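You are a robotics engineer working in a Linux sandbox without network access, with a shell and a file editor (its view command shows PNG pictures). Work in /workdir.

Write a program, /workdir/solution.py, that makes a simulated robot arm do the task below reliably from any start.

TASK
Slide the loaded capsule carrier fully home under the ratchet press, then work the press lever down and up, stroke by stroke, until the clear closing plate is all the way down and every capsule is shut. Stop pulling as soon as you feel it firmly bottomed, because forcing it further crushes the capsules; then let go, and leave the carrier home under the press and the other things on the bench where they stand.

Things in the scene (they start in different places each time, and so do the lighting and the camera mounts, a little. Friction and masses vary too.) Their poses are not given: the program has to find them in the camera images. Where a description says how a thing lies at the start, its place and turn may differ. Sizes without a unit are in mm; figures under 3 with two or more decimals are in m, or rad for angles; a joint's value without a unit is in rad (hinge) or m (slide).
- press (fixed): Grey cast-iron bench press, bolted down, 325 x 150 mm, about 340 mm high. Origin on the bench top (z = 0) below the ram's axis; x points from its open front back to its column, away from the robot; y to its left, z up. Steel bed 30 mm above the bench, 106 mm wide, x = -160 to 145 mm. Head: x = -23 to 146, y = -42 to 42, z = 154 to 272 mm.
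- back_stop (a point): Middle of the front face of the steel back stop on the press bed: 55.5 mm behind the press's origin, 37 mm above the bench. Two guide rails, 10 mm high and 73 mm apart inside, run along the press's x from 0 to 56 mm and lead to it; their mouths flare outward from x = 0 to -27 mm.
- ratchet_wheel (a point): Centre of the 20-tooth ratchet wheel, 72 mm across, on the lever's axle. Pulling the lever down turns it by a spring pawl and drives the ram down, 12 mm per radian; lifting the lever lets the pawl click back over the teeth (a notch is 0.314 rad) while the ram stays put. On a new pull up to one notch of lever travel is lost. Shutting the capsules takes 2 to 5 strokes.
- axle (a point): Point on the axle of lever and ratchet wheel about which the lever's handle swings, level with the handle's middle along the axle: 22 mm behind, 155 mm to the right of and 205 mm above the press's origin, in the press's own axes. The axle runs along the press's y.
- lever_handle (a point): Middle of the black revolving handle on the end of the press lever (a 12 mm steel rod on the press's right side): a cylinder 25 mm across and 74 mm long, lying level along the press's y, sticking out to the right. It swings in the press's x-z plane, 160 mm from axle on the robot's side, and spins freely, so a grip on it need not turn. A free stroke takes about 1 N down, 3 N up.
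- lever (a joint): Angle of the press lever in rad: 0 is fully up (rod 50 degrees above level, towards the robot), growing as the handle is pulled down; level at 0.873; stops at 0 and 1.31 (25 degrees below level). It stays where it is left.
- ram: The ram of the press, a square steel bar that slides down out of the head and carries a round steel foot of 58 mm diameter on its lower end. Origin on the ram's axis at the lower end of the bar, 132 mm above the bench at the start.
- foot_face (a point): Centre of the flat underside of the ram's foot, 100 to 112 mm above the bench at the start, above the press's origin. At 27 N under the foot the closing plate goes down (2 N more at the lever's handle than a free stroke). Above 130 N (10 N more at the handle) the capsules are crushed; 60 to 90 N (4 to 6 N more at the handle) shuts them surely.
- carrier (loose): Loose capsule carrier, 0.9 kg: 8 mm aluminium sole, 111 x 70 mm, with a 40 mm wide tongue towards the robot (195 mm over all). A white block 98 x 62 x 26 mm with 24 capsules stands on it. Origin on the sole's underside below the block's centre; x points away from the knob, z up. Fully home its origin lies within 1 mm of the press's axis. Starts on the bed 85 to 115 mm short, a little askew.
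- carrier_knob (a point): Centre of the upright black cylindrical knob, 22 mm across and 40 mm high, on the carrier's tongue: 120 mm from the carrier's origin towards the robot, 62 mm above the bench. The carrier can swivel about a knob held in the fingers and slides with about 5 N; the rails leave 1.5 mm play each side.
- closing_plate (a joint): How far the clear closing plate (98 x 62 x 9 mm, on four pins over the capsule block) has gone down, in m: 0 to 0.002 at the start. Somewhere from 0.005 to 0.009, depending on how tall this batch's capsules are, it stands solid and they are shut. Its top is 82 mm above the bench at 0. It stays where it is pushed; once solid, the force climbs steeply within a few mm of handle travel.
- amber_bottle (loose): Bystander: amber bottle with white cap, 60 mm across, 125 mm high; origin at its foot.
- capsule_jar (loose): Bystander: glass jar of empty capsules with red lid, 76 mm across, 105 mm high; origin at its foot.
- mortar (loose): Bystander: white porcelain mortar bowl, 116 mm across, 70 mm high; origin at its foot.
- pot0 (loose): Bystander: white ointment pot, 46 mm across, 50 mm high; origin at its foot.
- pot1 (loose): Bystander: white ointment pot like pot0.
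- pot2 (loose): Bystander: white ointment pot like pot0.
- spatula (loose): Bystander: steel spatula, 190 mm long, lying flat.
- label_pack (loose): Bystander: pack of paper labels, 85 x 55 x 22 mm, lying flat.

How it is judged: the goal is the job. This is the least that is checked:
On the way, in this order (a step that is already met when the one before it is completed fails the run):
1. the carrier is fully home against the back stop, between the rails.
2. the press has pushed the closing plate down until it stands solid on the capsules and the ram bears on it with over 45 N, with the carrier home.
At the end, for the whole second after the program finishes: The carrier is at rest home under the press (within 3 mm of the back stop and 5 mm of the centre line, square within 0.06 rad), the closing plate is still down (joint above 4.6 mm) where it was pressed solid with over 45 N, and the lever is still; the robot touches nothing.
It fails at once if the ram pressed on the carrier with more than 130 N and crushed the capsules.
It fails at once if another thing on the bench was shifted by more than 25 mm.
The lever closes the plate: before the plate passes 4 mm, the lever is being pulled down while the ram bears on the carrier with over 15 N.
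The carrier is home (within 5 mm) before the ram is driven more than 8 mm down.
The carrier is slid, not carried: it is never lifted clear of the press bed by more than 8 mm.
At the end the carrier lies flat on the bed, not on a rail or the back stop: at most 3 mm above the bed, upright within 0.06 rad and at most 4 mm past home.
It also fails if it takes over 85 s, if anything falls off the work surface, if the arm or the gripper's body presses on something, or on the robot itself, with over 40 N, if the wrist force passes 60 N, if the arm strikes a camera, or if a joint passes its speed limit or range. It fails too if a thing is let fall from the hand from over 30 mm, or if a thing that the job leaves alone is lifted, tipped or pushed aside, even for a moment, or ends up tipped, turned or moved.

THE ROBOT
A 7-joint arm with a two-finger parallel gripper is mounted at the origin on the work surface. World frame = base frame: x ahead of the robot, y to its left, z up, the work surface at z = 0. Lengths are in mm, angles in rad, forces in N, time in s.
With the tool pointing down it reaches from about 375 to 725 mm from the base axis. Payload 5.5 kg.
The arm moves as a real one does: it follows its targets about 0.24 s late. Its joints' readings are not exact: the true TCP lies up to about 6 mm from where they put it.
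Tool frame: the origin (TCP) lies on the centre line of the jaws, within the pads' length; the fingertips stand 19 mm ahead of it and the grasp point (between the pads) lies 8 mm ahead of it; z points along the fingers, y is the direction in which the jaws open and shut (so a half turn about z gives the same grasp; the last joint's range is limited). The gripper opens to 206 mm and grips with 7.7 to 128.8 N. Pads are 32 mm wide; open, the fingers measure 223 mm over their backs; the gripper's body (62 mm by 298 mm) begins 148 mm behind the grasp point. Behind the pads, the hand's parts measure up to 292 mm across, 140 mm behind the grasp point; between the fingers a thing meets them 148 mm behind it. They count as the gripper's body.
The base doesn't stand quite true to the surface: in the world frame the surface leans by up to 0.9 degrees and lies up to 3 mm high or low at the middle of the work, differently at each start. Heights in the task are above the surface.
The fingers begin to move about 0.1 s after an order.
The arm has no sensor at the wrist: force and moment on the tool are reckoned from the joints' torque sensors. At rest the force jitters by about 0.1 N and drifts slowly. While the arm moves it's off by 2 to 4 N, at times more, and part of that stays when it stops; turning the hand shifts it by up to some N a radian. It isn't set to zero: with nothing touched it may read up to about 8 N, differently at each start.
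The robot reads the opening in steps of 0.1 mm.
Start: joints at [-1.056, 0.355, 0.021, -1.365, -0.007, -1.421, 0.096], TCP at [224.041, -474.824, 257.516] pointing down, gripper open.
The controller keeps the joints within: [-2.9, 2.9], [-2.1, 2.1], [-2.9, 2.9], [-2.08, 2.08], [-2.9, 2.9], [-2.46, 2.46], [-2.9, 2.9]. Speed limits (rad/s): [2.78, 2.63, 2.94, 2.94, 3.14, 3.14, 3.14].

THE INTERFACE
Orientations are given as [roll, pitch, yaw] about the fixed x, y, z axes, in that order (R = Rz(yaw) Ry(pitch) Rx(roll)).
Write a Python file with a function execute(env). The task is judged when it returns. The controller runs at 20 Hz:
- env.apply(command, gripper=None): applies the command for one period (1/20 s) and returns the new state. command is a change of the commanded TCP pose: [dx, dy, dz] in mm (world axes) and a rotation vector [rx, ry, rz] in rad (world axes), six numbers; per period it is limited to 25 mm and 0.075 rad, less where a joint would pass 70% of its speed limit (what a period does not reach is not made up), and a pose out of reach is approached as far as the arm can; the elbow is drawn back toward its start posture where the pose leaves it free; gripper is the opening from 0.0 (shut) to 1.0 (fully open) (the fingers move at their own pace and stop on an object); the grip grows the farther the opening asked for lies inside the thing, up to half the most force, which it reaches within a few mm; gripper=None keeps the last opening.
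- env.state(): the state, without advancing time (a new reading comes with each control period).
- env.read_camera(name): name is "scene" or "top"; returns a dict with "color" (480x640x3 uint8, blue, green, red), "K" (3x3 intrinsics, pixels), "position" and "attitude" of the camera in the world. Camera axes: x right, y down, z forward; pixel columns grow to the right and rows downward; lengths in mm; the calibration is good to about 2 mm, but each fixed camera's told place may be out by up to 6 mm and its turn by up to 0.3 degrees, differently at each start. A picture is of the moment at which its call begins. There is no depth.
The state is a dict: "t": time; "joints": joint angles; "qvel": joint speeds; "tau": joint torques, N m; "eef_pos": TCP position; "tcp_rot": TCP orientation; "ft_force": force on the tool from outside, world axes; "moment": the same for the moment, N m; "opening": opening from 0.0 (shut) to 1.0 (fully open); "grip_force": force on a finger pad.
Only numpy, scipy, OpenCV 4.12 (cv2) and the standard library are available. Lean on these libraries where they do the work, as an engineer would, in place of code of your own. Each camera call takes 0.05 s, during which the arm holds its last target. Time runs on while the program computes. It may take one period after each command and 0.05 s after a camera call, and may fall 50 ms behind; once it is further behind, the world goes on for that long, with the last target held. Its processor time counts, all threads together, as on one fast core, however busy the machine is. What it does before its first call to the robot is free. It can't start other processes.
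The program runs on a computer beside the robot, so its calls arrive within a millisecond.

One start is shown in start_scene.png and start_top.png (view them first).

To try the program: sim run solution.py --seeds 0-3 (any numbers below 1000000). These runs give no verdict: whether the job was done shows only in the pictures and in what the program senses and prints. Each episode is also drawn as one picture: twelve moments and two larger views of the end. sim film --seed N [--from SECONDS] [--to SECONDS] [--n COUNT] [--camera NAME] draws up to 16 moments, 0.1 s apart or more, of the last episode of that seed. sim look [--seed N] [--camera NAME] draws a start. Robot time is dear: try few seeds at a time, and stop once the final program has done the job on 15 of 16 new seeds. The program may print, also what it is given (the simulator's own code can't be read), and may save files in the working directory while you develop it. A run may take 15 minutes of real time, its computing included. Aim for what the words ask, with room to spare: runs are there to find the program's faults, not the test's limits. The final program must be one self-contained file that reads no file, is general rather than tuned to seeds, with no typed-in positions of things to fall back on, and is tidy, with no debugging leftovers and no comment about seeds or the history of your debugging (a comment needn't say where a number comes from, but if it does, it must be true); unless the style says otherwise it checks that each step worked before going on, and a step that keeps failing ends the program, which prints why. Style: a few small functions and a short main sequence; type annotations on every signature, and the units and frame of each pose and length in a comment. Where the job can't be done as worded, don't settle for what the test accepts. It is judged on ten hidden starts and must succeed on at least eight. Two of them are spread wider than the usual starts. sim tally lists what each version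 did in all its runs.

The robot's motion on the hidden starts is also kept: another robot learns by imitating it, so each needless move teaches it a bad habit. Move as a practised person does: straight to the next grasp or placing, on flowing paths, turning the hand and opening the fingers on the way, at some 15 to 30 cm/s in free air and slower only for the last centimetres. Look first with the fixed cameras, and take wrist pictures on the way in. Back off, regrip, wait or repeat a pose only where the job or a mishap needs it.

View /workdir/start_scene.png

View /workdir/start_top.png

```bash
cd /workdir; ls -la; sim --help; sim run --help; sim look --help; sim film --help; nproc; python3 -V
```

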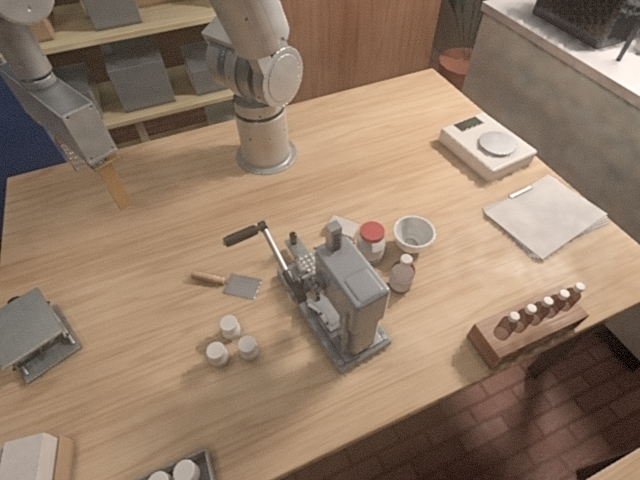

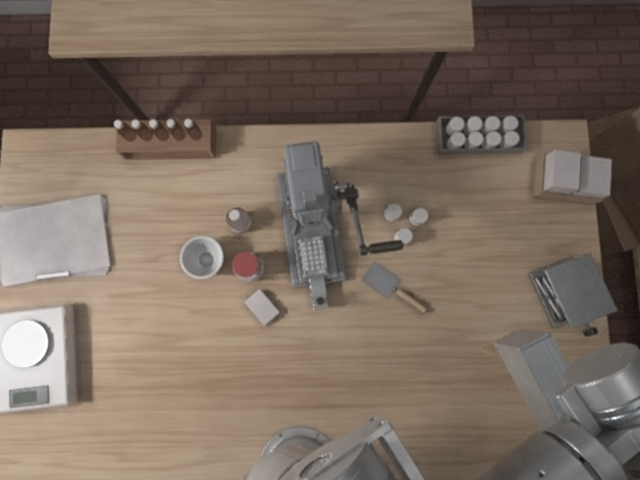

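```text
total 824
drwxr-xr-x  3 agent agent   4096 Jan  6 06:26 .
drwxr-xr-x 23 root  root    4096 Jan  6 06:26 ..
drwxr-xr-x  2 agent agent   4096 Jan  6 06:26 pics
-rw-r--r--  1 agent agent 457529 Jan  1  1970 start_scene.png
-rw-r--r--  1 agent agent 372254 Jan  1  1970 start_top.png
usage: sim [-h] {run,look,film,tally} ...

positional arguments:
  {run,look,film,tally}

options:
  -h, --help            show this help message and exit
usage: sim run [-h] [--seeds SEEDS] [--film] program

positional arguments:
  program

options:
  -h, --help     show this help message and exit
  --seeds SEEDS
  --film
usage: sim look [-h] [--seed SEED] [--camera CAMERA]

options:
  -h, --help       show this help message and exit
  --seed SEED
  --camera CAMERA
usage: sim film [-h] [--seed SEED] [--from START] [--to STOP] [--n N]
                [--camera CAMERA]

options:
  -h, --help       show this help message and exit
  --seed SEED
  --from START
  --to STOP
  --n N
  --camera CAMERA
4
Python 3.13.15
```

```bash
cd /workdir; mkdir -p data; cat > grab.py <<'E'
import numpy as np, cv2, pickle, time, os
def execute(env):
    s=env.state()
    d={'state':s}
    for n in ('scene','top'):
        d[n]=[env.read_camera(n) for _ in range(2)]
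    i=len(os.listdir('/workdir/data'))
    pickle.dump(d,open(f'/workdir/data/g{i:02d}.pkl','wb'))
    print(i,s)
    for n in ('scene','top'): print({k:v for k,v in d[n][0].items() if k!='color'})
E
sim run grab.py --seeds 0; ls data pics; sim look --seed 1; sim tally
```

```text
seed 0: ran (1.5 s)
  peaks (forces smoothed over 0.04 s; joint_speed as a share of its limit): {'wrist_N': 0.03, 'joint_speed': 0.0}
  printed:
    0 {'t': 0.0, 'joints': array([-1.05550323,  0.35516945,  0.02127099, -1.36593195, -0.00733329,
           -1.42152141,  0.09551346]), 'qvel': array([-1.44121282e-03, -5.89504415e-04, -1.08906902e-03,  3.53548669e-05,
            7.13365630e-04,  2.24856539e-03,  2.06792305e-04]), 'tau': array([ -1.60008448, -74.52489706,  -4.7401729 ,  30.25776778,
            -2.98120998,   0.35642167,   0.07515652]), 'eef_pos': array([ 223.89996813, -474.45452027,  257.10275589]), 'tcp_rot': array([-3.14153834e+00,  9.61815864e-04, -1.12997528e+00]), 'ft_force': array([ 1.64104292,  1.69577799, -2.74740153]), 'moment': array([ 0.26284116, -0.14723794,  0.06438146]), 'grip_force': 0.0, 'opening': 1.000291828793774}
    {'K': array([[403.05550091,   0.        , 317.70267643],
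           [  0.        , 403.05550091, 234.57453555],
           [  0.        ,   0.        ,   1.        ]]), 'position': array([1098.10921787, -242.2891518 ,  945.59029594]), 'attitude': array([-2.47891852, -0.01178529,  1.22951165])}
    {'K': array([[480.42017527,   0.        , 312.63205085],
           [  0.        , 480.42017527, 243.15639697],
           [  0.        ,   0.        ,   1.        ]]), 'position': array([ 418.57687681,  -58.22406281, 1330.09030997]), 'attitude': array([-3.01727857,  0.00637384, -1.57813021])}
1 run
data:
g00.pkl

pics:
picture: /workdir/pics/look_1.png
version 1, grab.py: 1 runs, on seeds 0; peak wrist force 0 N, highest fall 0 mm, largest shift of a thing to be left alone 0 mm
The program as it stands hasn't run.
```

```bash
cd /workdir; sed -i '/print/d' grab.py; sim run grab.py --seeds 1-15 | tail -5; ls data pics
cat > mont.py <<'E'
import pickle,glob,cv2,numpy as np
D=[pickle.load(open(f,'rb')) for f in sorted(glob.glob('data/g*.pkl'))]
for n,(x0,y0) in (('top',(190,100)),('scene',(180,160))):
    t=[cv2.resize(d[n][0]['color'][y0:y0+250,x0:x0+270],None,fx=1.7,fy=1.7,interpolation=cv2.INTER_CUBIC) for d in D]
    cv2.imwrite(f'm_{n}.png',np.vstack([np.hstack(t[i:i+4]) for i in range(0,16,4)]))
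for d in D: print(d['top'][0]['position'],d['top'][0]['K'][0],d['scene'][0]['position'],d['scene'][0]['attitude'],d['state']['eef_pos'])
E
python3 mont.py
```

View /workdir/m_top.png

View /workdir/m_scene.png

View /workdir/pics/look_1.png

```text
seed 14: ran (1.5 s)
  peaks (forces smoothed over 0.04 s; joint_speed as a share of its limit): {'wrist_N': 0.04, 'joint_speed': 0.0}
seed 15: ran (1.5 s)
  peaks (forces smoothed over 0.04 s; joint_speed as a share of its limit): {'wrist_N': 0.05, 'joint_speed': 0.0}
15 run
data:
g00.pkl
g01.pkl
g02.pkl
g03.pkl
g04.pkl
g05.pkl
g06.pkl
g07.pkl
g08.pkl
g09.pkl
g10.pkl
g11.pkl
g12.pkl
g13.pkl
g14.pkl
g15.pkl

pics:
look_1.png
[ 418.57687681  -58.22406281 1330.09030997] [480.42017527   0.         312.63205085] [1098.10921787 -242.2891518   945.59029594] [-2.47891852 -0.01178529  1.22951165] [ 223.89996813 -474.45452027  257.10275589]
[ 416.61236198  -35.75474528 1350.86801283] [480.42017527   0.         312.63205085] [1112.28832872 -257.31503947  901.06732207] [-2.43872547e+00  5.61931359e-05  1.18563443e+00] [ 223.89165062 -474.46306109  257.09632477]
[ 407.52693719  -34.49895622 1355.23049042] [480.42017527   0.         312.63205085] [1114.11137451 -236.51209444  928.4481968 ] [-2.47623542  0.00389254  1.24244547] [ 223.91229356 -474.46230627  257.09896298]
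[ 405.04677591  -42.22988458 1350.36687235] [480.42017527   0.         312.63205085] [1102.480687   -247.70449524  936.81363643] [-2.48857521 -0.00419477  1.22781692] [ 223.91512791 -474.45617613  257.0971924 ]
[ 414.30781655  -45.61274046 1354.55713946] [480.42017527   0.         312.63205085] [1121.26847802 -216.21432575  930.32444787] [-2.43888094  0.01477414  1.23021746] [ 223.89906521 -474.46568984  257.10045908]
[ 411.97785589  -42.87408129 1338.1930456 ] [480.42017527   0.         312.63205085] [1104.55468002 -259.29972417  928.31483847] [-2.4711113  -0.02273477  1.2241935 ] [ 223.90111805 -474.44688635  257.09808704]
[ 389.57204407  -61.94546068 1332.08350181] [480.42017527   0.         312.63205085] [1083.79462885 -260.90471054  909.36805297] [-2.47122366  0.00405985  1.18740276] [ 223.89876163 -474.44808393  257.09186703]
[ 452.83959017  -55.07652278 1344.80599985] [480.42017527   0.         312.63205085] [1109.80948476 -244.35858976  933.70698743] [-2.46141453 -0.00268926  1.20185465] [ 223.88740537 -474.47082677  257.10363946]
[ 438.17929017  -26.73125441 1345.92830796] [480.42017527   0.         312.63205085] [1134.55912606 -234.73513181  902.92710236] [-2.42125257  0.01395553  1.25263517] [ 223.89726312 -474.47139795  257.10336304]
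[ 424.74335825  -29.99061963 1353.82208543] [480.42017527   0.         312.63205085] [1114.62014141 -222.45971124  912.05624496] [-2.4525523   0.0026994   1.22085891] [ 223.90674144 -474.47381262  257.11075031]
[ 451.4650119   -52.12875559 1360.2668574 ] [480.42017527   0.         312.63205085] [1110.81551515 -234.67460201  923.8267329 ] [-2.4835862 -0.0059772  1.2063444] [ 223.8984665  -474.46269596  257.09848593]
[ 399.77723827  -38.01093643 1355.55916471] [480.42017527   0.         312.63205085] [1087.169032   -213.3928499   931.06823141] [-2.48158728  0.00322685  1.2569995 ] [ 223.90095645 -474.45652477  257.09103147]
[ 405.98971049  -18.46664383 1340.65339955] [480.42017527   0.         312.63205085] [1094.44273595 -222.00069621  949.06870938] [-2.49593852 -0.00535849  1.26590903] [ 223.90921913 -474.4625231   257.09662608]
[ 447.6005433   -45.29387595 1355.95668785] [480.42017527   0.         312.63205085] [1131.035845   -238.62210909  927.50333018] [-2.4357447   0.00788844  1.22852835] [ 223.90124347 -474.46151222  257.10314581]
[ 422.56592216  -29.42836434 1345.08431917] [480.42017527   0.         312.63205085] [1110.21461763 -239.44179342  928.89768346] [-2.47657071 -0.0146024   1.22262113] [ 223.89818517 -474.46264051  257.09496913]
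[ 404.51540368  -48.13742595 1350.95534084] [480.42017527   0.         312.63205085] [1097.35629631 -269.58625208  912.64826175] [-2.45812865 -0.03167222  1.19117979] [ 223.8978506  -474.46482588  257.10175672]
```

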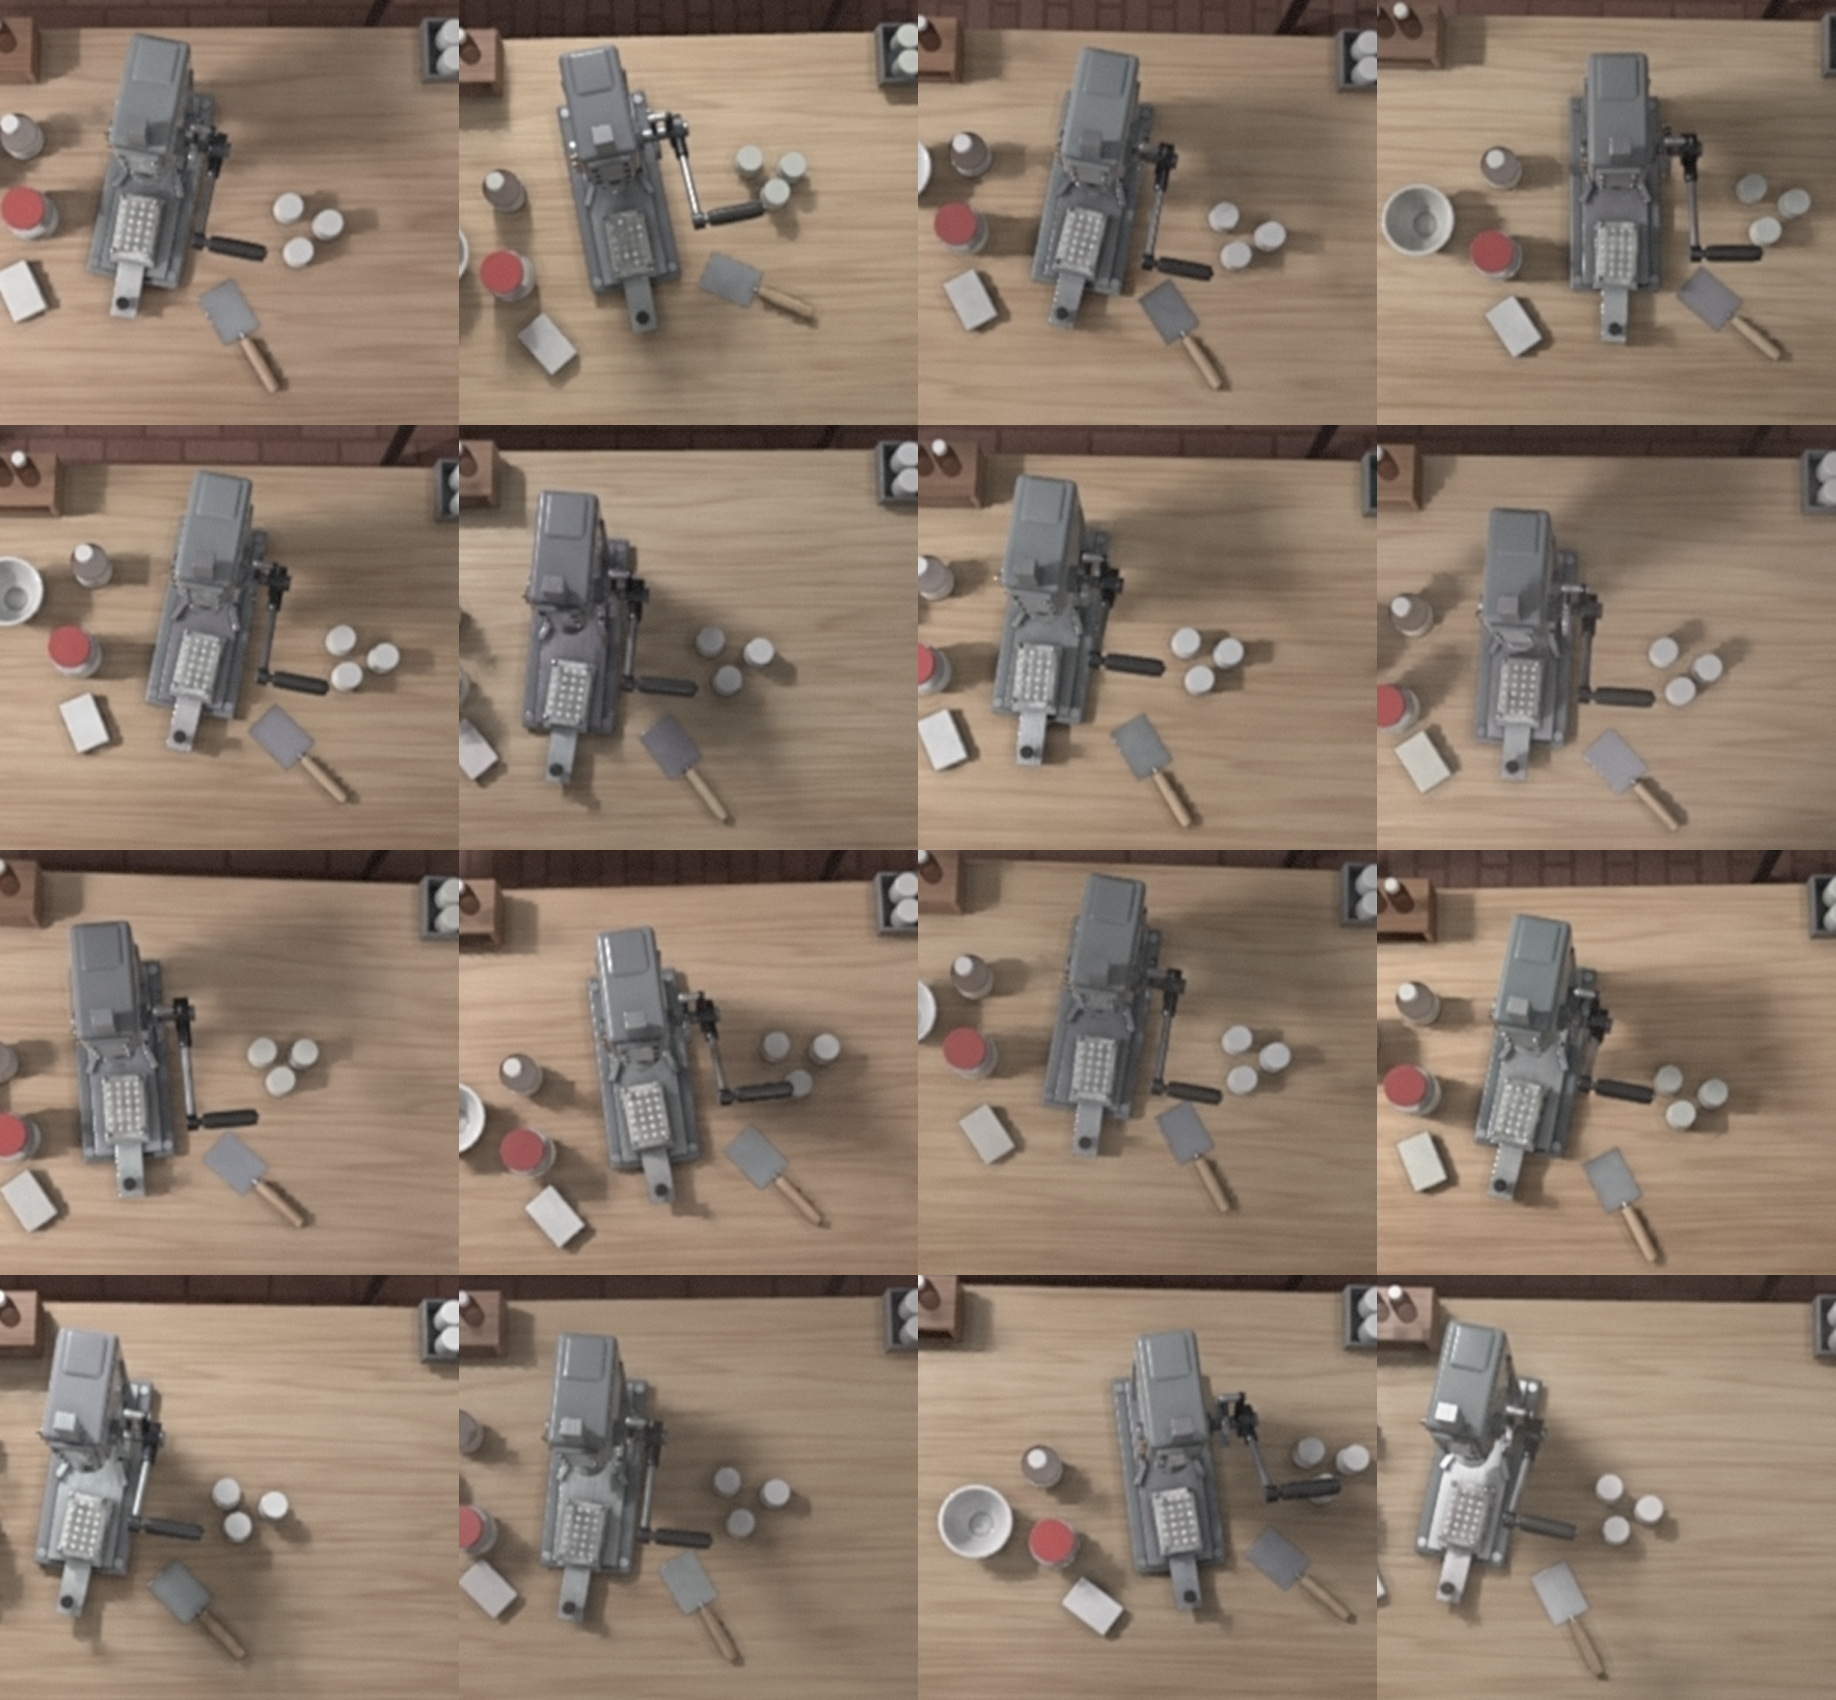

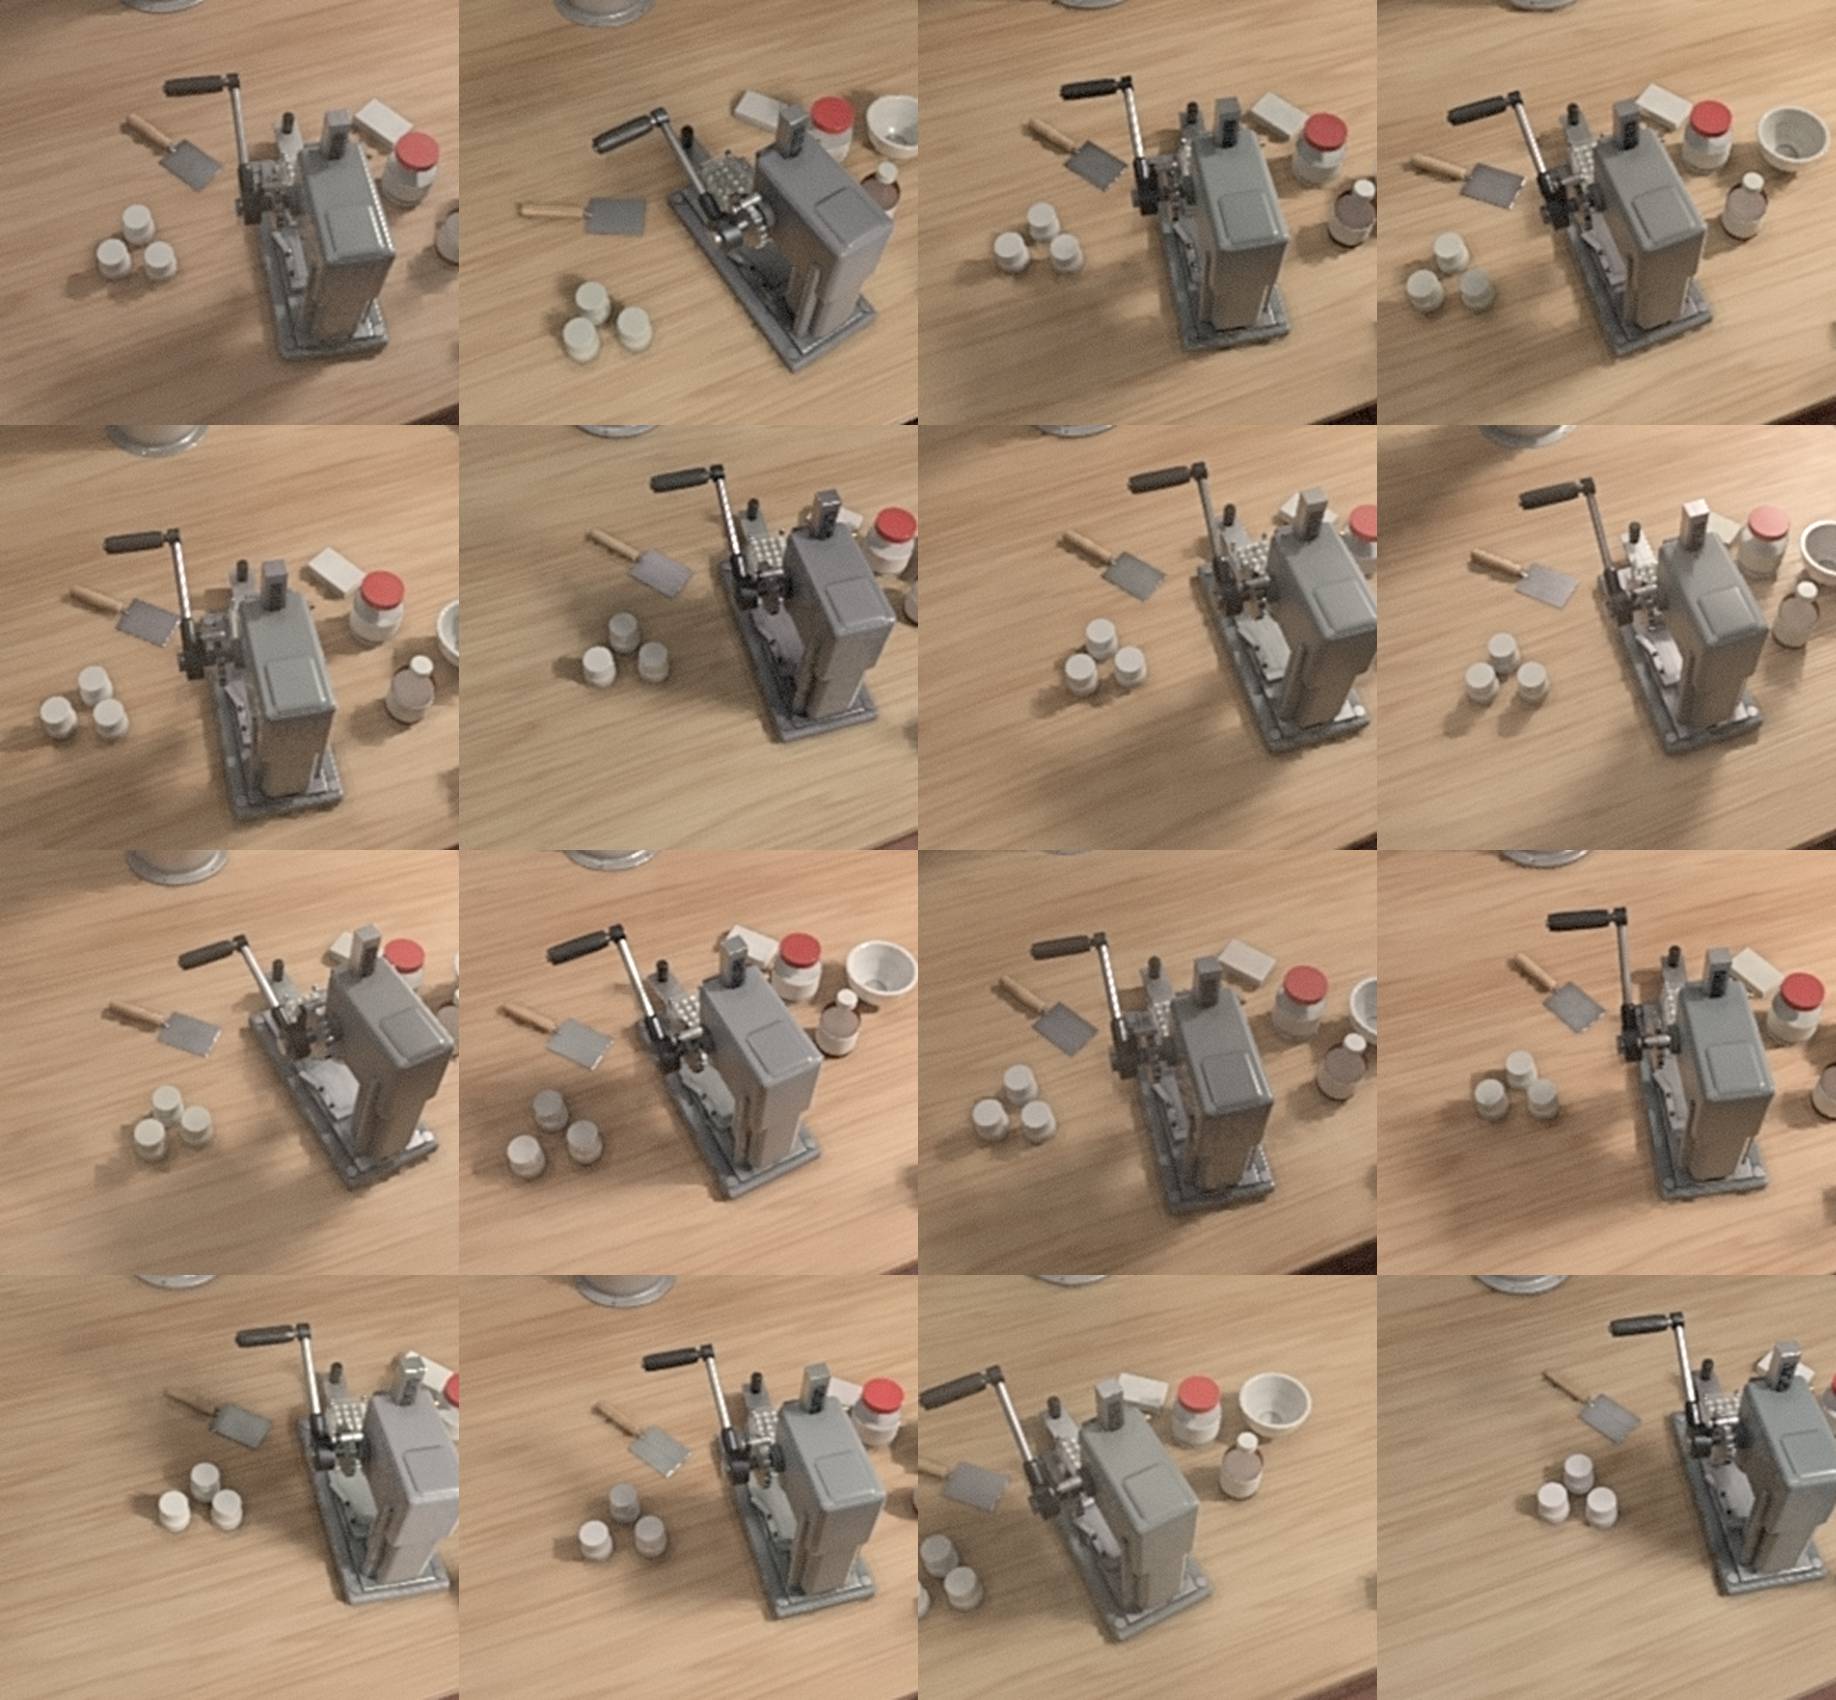

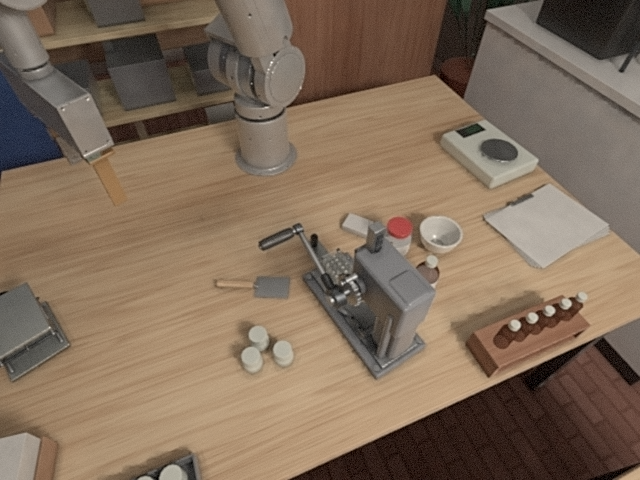

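```bash
cd /workdir; cat > zoom.py <<'E'
import pickle,glob,cv2,numpy as np
D=[pickle.load(open(f,'rb')) for f in sorted(glob.glob('data/g*.pkl'))]
def z(d,n,x0,y0,w,h,s):
    im=np.mean([c['color'] for c in d[n]],0)
    return cv2.resize(np.clip(im[y0:y0+h,x0:x0+w]*1.3,0,255).astype(np.uint8),None,fx=s,fy=s,interpolation=cv2.INTER_CUBIC)
cv2.imwrite('z.png',np.hstack([z(D[3],'top',280,120,150,200,6),z(D[3],'scene',210,190,180,200,6)]))
print(np.std(D[3]['top'][0]['color'].astype(float)-D[3]['top'][1]['color']),np.std(D[3]['scene'][0]['color'].astype(float)-D[3]['scene'][1]['color']))
E
python3 zoom.py
```

View /workdir/z.png

```text
2.2448654463242965 4.569630470034181
```

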